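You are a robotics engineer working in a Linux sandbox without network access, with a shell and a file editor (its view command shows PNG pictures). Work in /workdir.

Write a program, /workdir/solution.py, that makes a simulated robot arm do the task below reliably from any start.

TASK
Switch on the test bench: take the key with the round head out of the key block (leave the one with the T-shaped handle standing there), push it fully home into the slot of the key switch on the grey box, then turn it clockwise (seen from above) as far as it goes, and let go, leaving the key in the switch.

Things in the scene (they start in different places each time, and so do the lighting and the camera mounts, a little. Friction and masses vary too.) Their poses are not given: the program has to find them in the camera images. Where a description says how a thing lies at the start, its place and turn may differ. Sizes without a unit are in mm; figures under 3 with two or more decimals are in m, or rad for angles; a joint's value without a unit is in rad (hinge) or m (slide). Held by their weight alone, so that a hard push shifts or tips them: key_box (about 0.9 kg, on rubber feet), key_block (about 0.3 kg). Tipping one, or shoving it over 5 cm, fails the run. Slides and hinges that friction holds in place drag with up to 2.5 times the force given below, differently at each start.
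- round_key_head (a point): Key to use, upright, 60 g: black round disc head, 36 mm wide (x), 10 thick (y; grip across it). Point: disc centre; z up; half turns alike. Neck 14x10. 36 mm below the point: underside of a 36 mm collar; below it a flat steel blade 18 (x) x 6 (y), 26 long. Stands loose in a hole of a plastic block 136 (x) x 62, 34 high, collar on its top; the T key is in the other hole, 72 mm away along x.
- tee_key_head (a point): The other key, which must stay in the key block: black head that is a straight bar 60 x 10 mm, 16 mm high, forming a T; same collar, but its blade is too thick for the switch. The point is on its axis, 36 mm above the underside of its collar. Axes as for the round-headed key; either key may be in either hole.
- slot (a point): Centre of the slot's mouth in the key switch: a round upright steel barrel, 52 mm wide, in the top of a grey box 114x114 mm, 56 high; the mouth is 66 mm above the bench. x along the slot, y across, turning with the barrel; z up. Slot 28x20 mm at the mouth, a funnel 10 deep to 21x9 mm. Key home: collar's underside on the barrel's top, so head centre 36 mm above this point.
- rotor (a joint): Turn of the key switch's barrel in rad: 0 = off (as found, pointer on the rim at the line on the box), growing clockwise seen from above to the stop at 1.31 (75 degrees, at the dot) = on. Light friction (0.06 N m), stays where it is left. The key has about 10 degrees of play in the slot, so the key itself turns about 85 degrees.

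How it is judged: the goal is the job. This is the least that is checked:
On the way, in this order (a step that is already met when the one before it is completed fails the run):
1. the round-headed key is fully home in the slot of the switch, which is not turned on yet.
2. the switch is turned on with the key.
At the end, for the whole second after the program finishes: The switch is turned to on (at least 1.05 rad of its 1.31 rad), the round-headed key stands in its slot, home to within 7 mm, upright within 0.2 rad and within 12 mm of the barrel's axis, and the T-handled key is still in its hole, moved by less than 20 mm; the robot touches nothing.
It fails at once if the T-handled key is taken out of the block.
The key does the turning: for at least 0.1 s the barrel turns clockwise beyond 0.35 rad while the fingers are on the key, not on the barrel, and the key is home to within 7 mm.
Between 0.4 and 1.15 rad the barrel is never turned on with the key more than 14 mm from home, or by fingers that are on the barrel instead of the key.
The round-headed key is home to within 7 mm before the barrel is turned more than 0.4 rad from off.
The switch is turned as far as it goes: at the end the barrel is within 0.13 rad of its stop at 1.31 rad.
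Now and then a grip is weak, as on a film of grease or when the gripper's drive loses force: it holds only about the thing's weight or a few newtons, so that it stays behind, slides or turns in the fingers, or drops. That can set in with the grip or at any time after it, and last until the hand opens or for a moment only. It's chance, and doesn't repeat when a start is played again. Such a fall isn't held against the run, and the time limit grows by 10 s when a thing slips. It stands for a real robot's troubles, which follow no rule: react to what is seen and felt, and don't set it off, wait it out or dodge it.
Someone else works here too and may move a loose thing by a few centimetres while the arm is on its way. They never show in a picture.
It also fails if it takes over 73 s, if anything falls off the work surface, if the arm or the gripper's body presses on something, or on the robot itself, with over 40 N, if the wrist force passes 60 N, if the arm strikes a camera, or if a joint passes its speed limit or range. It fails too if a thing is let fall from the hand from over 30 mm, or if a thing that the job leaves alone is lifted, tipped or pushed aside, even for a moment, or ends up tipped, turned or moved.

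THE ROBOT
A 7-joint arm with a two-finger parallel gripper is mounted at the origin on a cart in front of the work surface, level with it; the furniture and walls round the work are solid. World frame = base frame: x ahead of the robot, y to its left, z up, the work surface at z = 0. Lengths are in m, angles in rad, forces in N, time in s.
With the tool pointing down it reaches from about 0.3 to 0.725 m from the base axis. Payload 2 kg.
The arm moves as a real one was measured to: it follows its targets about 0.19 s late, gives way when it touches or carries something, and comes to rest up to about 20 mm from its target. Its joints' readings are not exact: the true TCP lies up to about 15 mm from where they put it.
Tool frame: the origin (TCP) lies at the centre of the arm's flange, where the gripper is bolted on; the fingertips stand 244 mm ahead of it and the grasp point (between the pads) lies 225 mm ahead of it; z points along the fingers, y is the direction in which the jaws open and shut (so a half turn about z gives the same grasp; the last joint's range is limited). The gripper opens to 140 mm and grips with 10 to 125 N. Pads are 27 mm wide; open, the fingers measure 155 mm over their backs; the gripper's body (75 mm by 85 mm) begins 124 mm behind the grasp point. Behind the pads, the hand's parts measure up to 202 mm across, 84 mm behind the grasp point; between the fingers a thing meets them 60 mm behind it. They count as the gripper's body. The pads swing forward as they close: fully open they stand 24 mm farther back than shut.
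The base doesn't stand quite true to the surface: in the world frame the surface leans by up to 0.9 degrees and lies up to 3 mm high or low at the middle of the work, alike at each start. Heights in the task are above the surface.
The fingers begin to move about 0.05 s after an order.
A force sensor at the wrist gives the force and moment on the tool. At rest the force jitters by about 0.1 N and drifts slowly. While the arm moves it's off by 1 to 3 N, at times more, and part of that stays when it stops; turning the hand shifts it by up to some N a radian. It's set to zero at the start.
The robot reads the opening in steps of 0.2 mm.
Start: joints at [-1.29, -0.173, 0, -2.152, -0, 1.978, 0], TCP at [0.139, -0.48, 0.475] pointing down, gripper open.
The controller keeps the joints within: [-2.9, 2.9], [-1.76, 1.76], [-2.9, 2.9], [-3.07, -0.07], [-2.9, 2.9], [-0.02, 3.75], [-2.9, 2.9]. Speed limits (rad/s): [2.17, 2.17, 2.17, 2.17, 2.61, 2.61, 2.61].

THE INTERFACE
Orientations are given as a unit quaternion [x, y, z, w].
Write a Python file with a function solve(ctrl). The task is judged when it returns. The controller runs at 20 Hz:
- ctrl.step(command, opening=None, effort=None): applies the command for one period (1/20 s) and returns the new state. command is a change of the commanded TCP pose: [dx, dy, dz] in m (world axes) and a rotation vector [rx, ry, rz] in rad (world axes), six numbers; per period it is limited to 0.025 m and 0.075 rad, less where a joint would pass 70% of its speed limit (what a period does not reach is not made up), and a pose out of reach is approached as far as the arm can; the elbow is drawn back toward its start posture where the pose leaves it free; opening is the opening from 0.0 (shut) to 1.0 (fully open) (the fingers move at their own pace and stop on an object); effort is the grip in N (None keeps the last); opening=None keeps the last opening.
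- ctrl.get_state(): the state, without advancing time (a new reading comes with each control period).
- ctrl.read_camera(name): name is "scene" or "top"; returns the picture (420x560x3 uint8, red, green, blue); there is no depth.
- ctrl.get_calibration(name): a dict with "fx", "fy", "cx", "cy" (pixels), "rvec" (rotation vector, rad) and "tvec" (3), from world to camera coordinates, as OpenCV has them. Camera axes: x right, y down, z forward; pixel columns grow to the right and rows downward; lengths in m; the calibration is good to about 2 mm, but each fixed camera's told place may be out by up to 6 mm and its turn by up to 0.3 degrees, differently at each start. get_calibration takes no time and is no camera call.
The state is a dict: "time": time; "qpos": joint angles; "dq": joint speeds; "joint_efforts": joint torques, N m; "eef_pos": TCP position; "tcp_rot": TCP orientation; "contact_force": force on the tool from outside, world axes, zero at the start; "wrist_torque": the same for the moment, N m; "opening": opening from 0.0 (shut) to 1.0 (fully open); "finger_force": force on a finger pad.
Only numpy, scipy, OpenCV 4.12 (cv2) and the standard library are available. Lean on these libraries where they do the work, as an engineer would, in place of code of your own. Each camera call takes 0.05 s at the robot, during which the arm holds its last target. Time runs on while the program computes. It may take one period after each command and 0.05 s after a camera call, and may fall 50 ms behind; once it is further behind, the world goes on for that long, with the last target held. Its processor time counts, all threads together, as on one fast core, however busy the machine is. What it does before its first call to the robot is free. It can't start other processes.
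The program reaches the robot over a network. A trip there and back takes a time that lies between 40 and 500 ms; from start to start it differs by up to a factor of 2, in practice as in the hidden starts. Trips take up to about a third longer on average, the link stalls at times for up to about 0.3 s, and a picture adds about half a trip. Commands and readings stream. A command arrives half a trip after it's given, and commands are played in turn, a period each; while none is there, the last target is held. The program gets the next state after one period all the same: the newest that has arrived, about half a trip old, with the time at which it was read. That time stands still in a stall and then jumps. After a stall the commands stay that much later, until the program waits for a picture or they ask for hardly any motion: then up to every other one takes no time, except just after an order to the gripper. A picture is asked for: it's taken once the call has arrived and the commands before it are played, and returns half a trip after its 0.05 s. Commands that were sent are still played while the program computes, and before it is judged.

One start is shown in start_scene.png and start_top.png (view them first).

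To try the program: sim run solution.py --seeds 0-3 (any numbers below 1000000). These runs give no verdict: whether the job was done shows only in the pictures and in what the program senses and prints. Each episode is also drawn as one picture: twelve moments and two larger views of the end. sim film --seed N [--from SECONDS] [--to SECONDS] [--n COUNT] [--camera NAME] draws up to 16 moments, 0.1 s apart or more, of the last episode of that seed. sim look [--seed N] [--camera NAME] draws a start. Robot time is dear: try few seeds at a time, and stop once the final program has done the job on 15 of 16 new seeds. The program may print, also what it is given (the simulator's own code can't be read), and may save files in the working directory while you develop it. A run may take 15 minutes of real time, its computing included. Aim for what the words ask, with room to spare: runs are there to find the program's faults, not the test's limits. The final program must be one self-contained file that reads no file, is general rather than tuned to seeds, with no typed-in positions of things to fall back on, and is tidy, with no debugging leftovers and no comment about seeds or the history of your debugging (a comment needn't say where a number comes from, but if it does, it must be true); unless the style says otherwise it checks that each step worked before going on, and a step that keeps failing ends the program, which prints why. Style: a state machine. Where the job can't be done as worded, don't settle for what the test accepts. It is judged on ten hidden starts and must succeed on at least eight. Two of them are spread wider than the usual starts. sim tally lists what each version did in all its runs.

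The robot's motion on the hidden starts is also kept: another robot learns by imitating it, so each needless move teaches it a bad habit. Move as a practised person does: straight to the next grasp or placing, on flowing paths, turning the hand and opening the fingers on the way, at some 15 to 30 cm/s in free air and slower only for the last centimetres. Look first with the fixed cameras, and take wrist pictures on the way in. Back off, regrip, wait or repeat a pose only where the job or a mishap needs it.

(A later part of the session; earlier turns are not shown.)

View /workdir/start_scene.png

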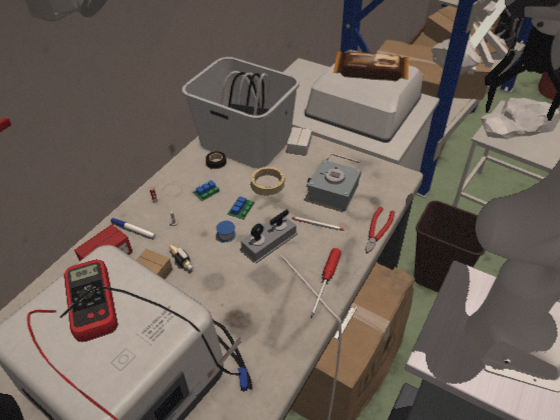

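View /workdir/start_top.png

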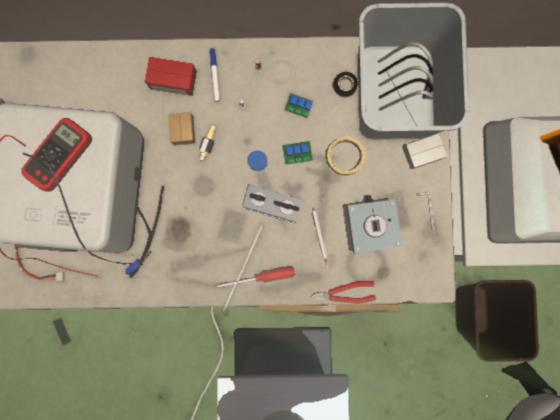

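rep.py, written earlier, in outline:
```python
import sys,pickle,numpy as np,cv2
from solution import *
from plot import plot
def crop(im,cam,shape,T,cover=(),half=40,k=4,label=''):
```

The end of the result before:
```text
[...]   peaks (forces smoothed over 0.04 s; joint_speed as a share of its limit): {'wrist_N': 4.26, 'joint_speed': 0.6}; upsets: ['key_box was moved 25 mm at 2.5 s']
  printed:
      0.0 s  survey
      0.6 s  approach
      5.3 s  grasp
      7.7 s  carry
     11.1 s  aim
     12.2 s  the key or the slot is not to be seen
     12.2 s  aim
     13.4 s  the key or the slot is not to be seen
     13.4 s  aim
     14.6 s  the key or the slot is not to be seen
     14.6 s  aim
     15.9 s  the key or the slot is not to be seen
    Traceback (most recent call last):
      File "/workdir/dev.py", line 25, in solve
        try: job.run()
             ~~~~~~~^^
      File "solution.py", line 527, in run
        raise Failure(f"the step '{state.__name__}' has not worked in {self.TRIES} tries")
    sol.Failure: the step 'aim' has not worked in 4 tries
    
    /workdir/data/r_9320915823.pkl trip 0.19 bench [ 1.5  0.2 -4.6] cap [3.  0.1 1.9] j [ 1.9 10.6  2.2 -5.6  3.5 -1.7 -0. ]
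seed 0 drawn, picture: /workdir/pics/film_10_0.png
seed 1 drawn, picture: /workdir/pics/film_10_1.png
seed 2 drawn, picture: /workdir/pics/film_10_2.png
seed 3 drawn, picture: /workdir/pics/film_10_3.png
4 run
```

```bash
cd /workdir; wc -l solution.py; python3 rep.py data/r_9331325312.pkl; cp pics/p.png pics/p0.png; python3 rep.py data/r_9305518737.pkl; cat > t7.py <<'E'
from rep import *
ims=[]
for fn in sys.argv[1:]:
    d=pickle.load(open(fn,'rb'))
    F=[f for f in d['fits'] if f['pic']==5 and len(f['shape'])>1]
    F=(F+F[-1:]*4)[:4]
    ims+=[crop(d['pics'][5]['image'],Camera(**f['cam']),f['shape'],f['T'],f['cover'],half=30,k=8,label='%.2f'%f['score']) for f in F]
sheet(ims,4)
E
python3 t7.py data/r_9314842504.pkl data/r_9305518737.pkl data/r_9320915823.pkl
```

View /workdir/pics/a.png

View /workdir/pics/p0.png

View /workdir/pics/p.png

View /workdir/pics/film_10_0.png

```text
766 solution.py
[(0.0, 'survey'), (0.0, 'approach'), (3.9000000000000004, 'grasp'), (7.0, 'carry')]
[(0.0, 'survey'), (0.0, 'approach'), (3.8000000000000003, 'grasp'), (6.2, 'carry'), (8.9, 'aim'), (9.200000000000001, 'the switch has moved by 19 mm'), (9.200000000000001, 'insert')]
```

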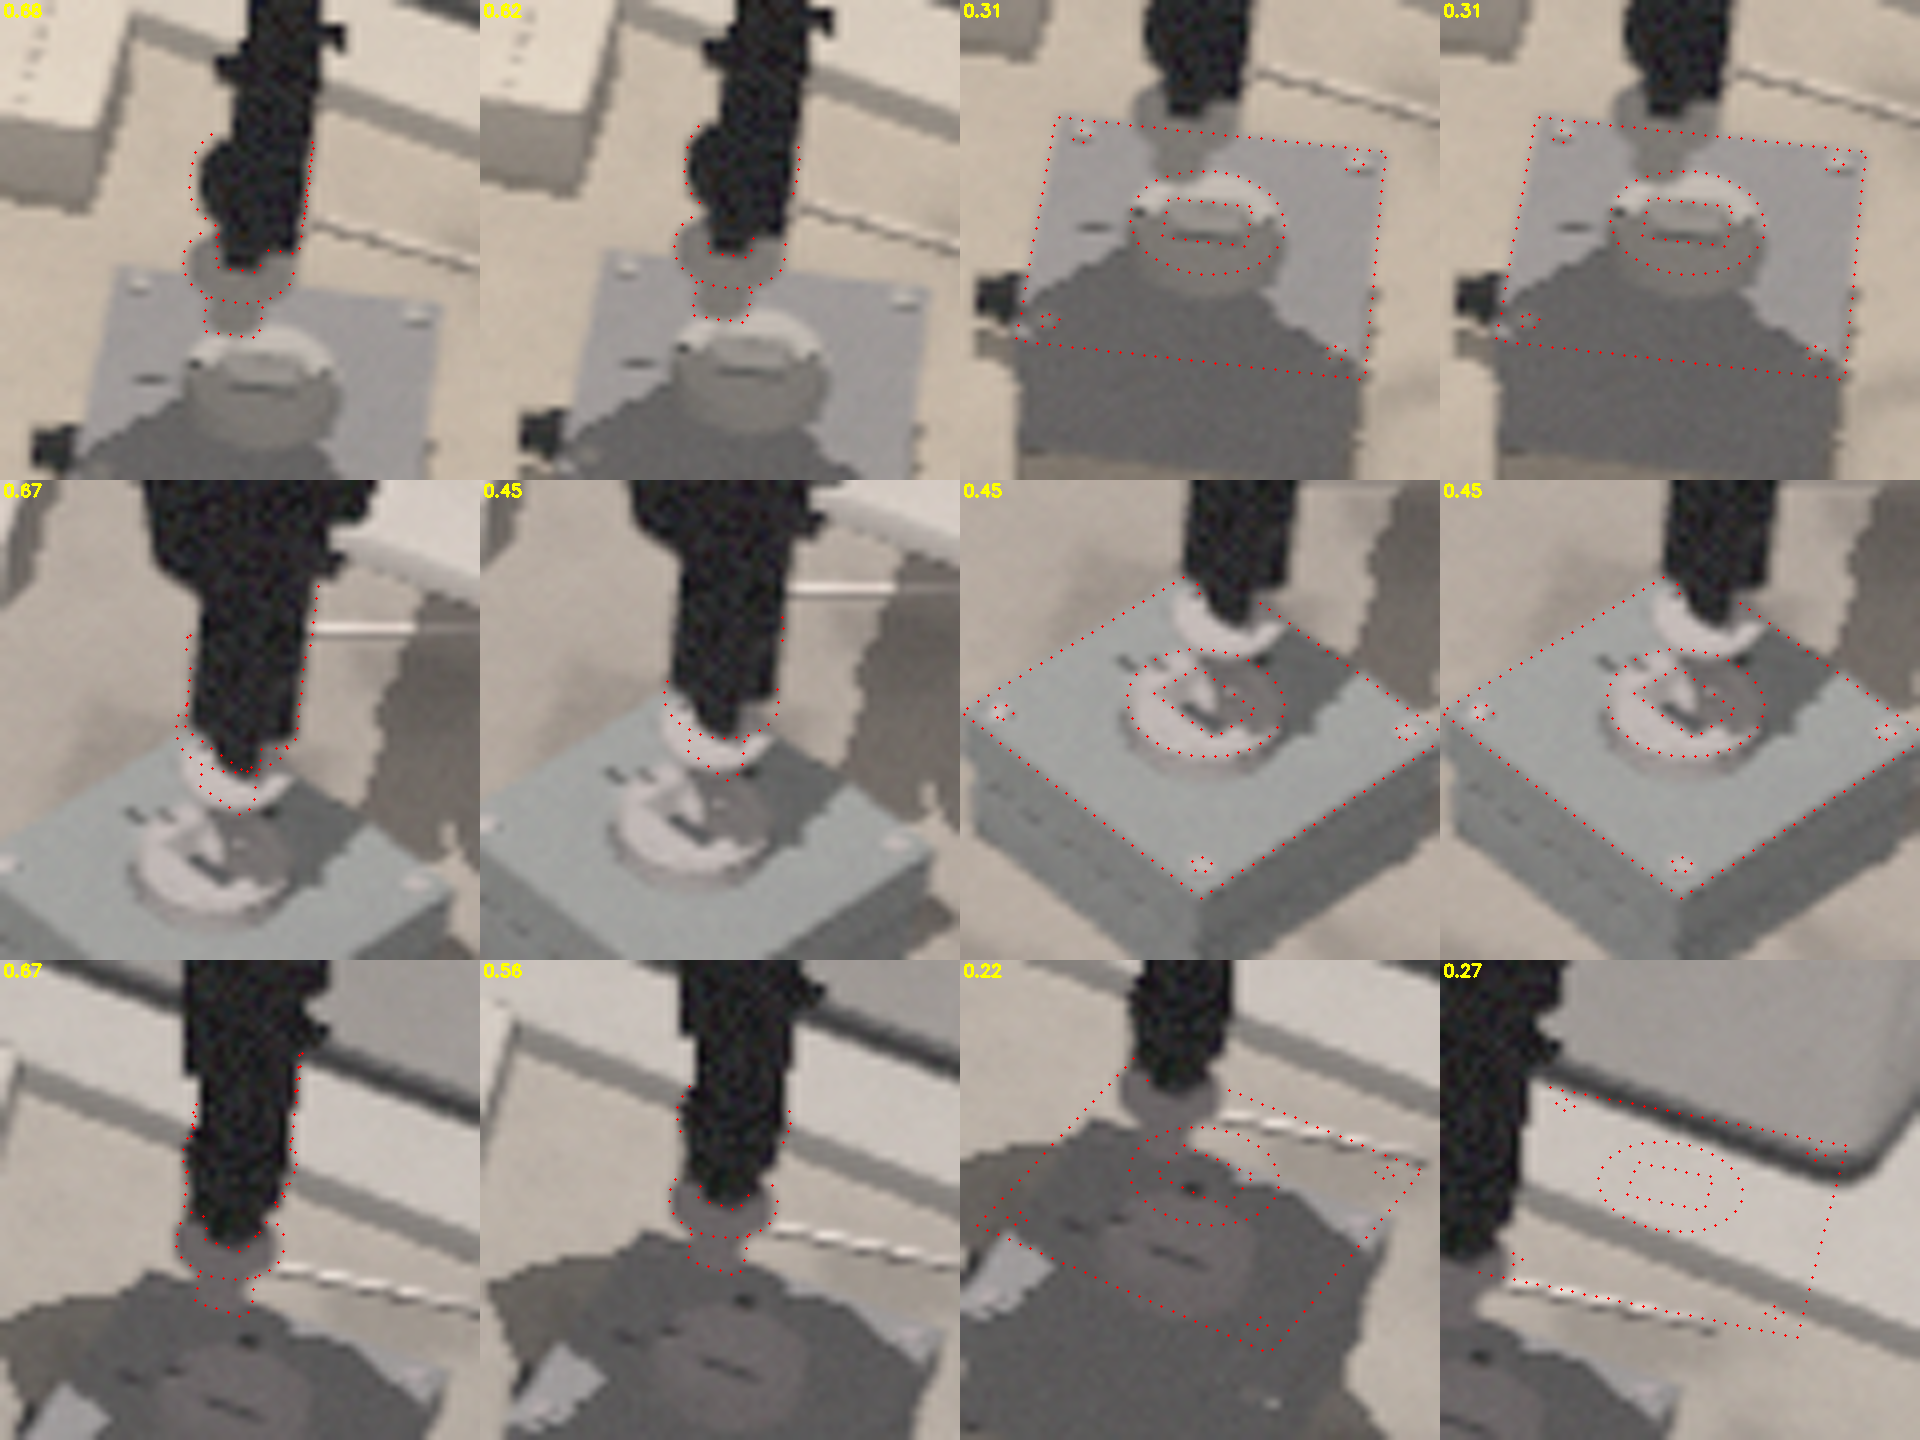

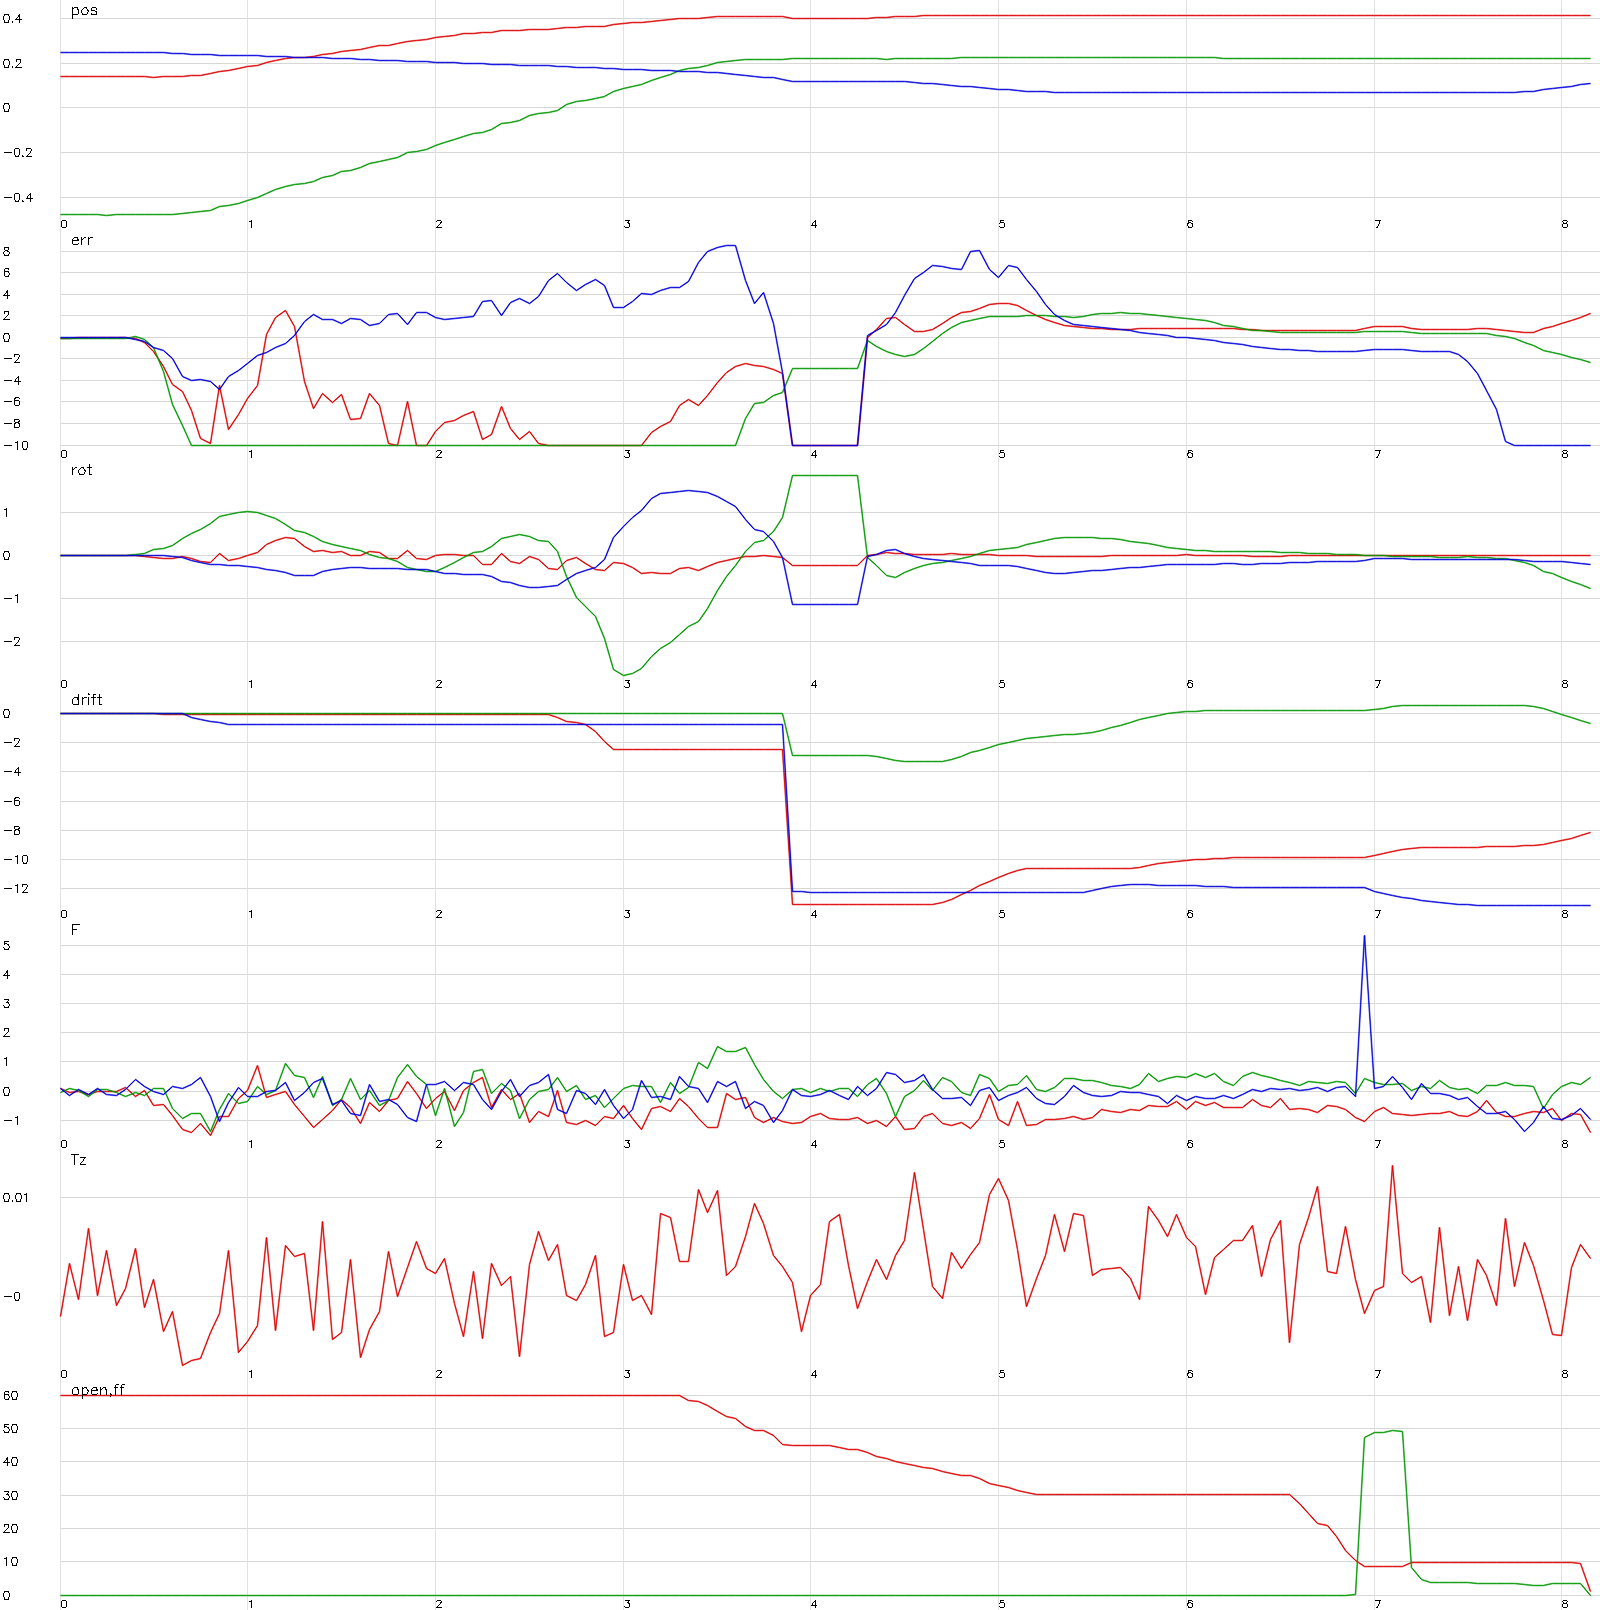

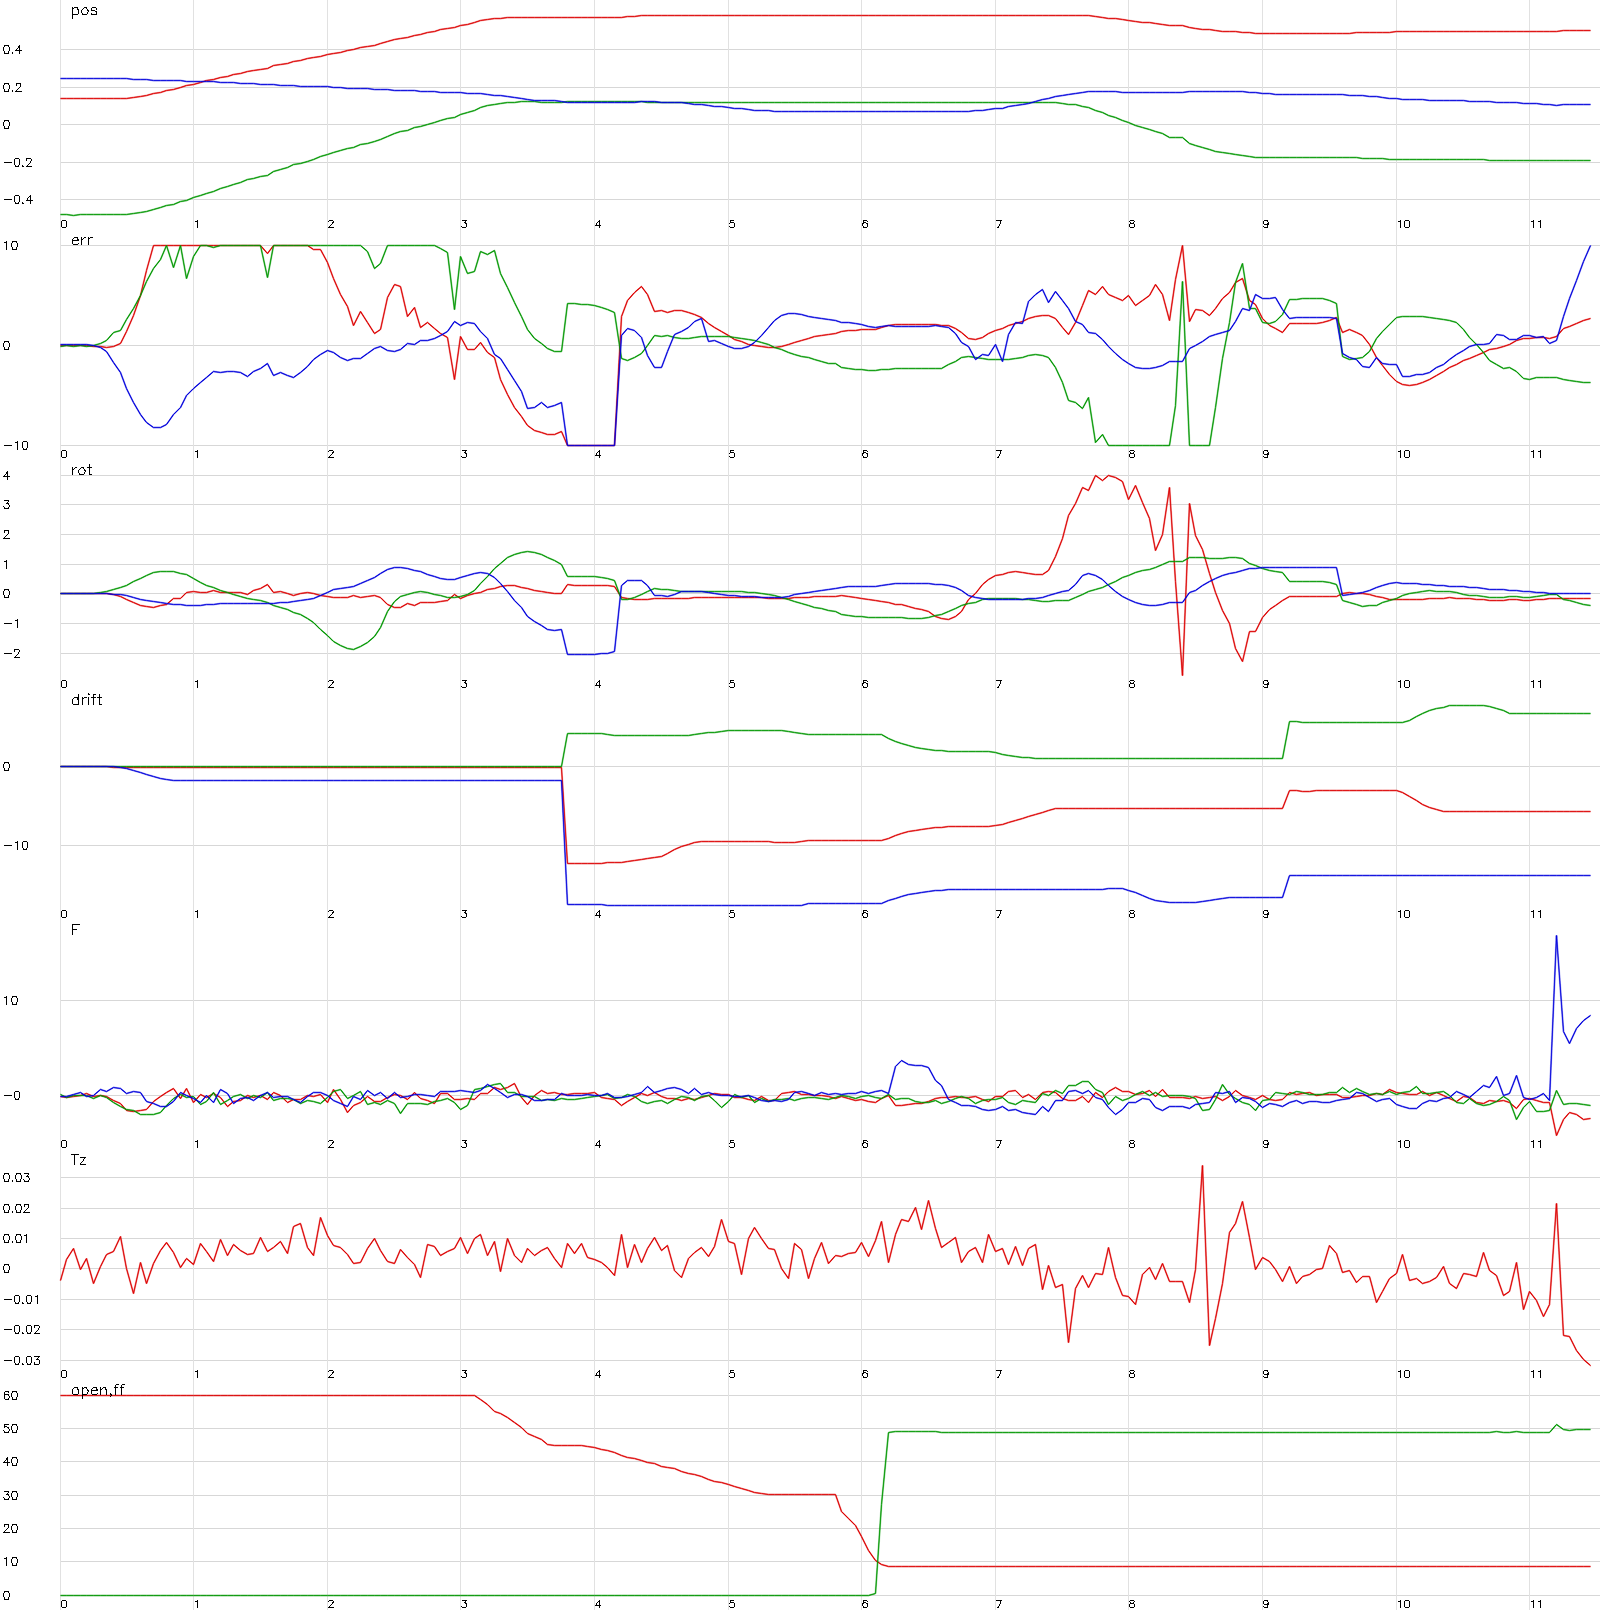

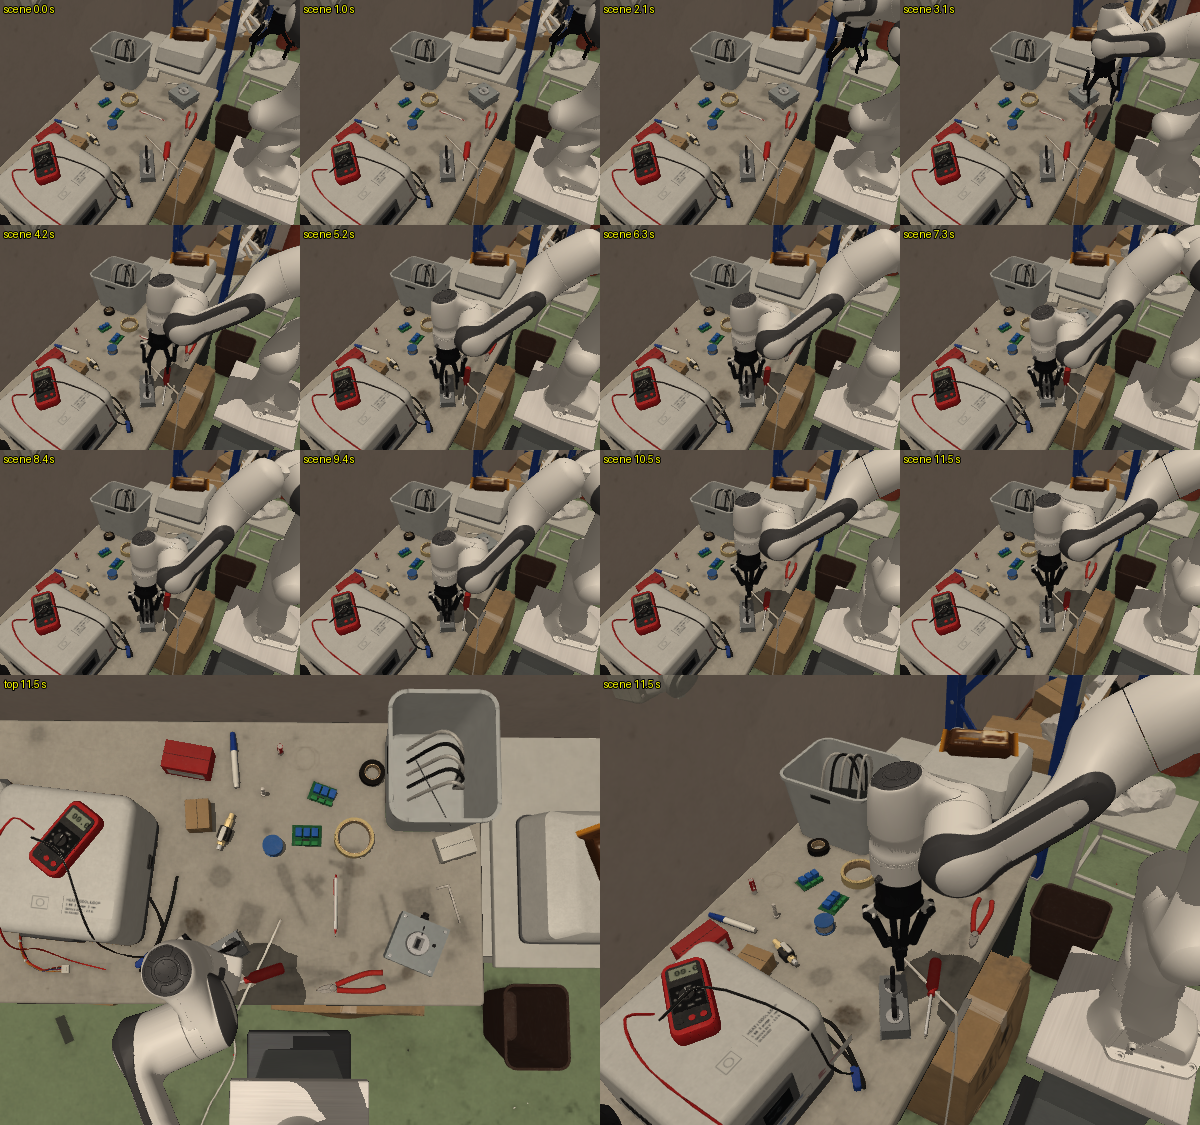

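```bash
cd /workdir; cat > t8.py <<'E'
from rep import *
import glob
d=pickle.load(open(sorted(glob.glob('data/g_*.pkl'))[0],'rb'));cam=Camera.told(d['top_cal'])
g=np.arange(-80,80,.2)*MM
def rect(im,cam,T,z):
    P=np.dstack(np.broadcast_arrays(g[None],-g[:,None],z));return cv2.remap(im.astype(np.float32),cam.project(apply(T,P)).astype(np.float32),None,cv2.INTER_CUBIC)
A=[];B=[]
for f in sorted(glob.glob('looks/top*')):
    im=cv2.imread(f)[:,:,::-1];p=Picture('top',im,cam,None)
    s,T=p.find_standing(SWITCH+THROAT,p.candidates(SWITCH+THROAT,pose((0,0,.066)),np.pi,1)[0],4)
    if abs(yaw_of(T))>2:T=T@pose(yaw=np.pi)
    A.append(rect(im,cam,T,-.01))
    s,T=p.find_standing(BLOCK,p.candidates(BLOCK,pose((0,0,.034)),2*np.pi,1)[0],4);B.append(rect(im,cam,T@pose((.036,0,0)),.036))
o=[]
for X in(A,B):
    m=np.mean(X,0).clip(0,255).astype(np.uint8).copy()
    for i in range(0,800,50): m[i,::4]=(255,0,0);m[::4,i]=(255,0,0)
    o.append(m)
sheet(o,2)
E
python3 t8.py
```

View /workdir/pics/a.png

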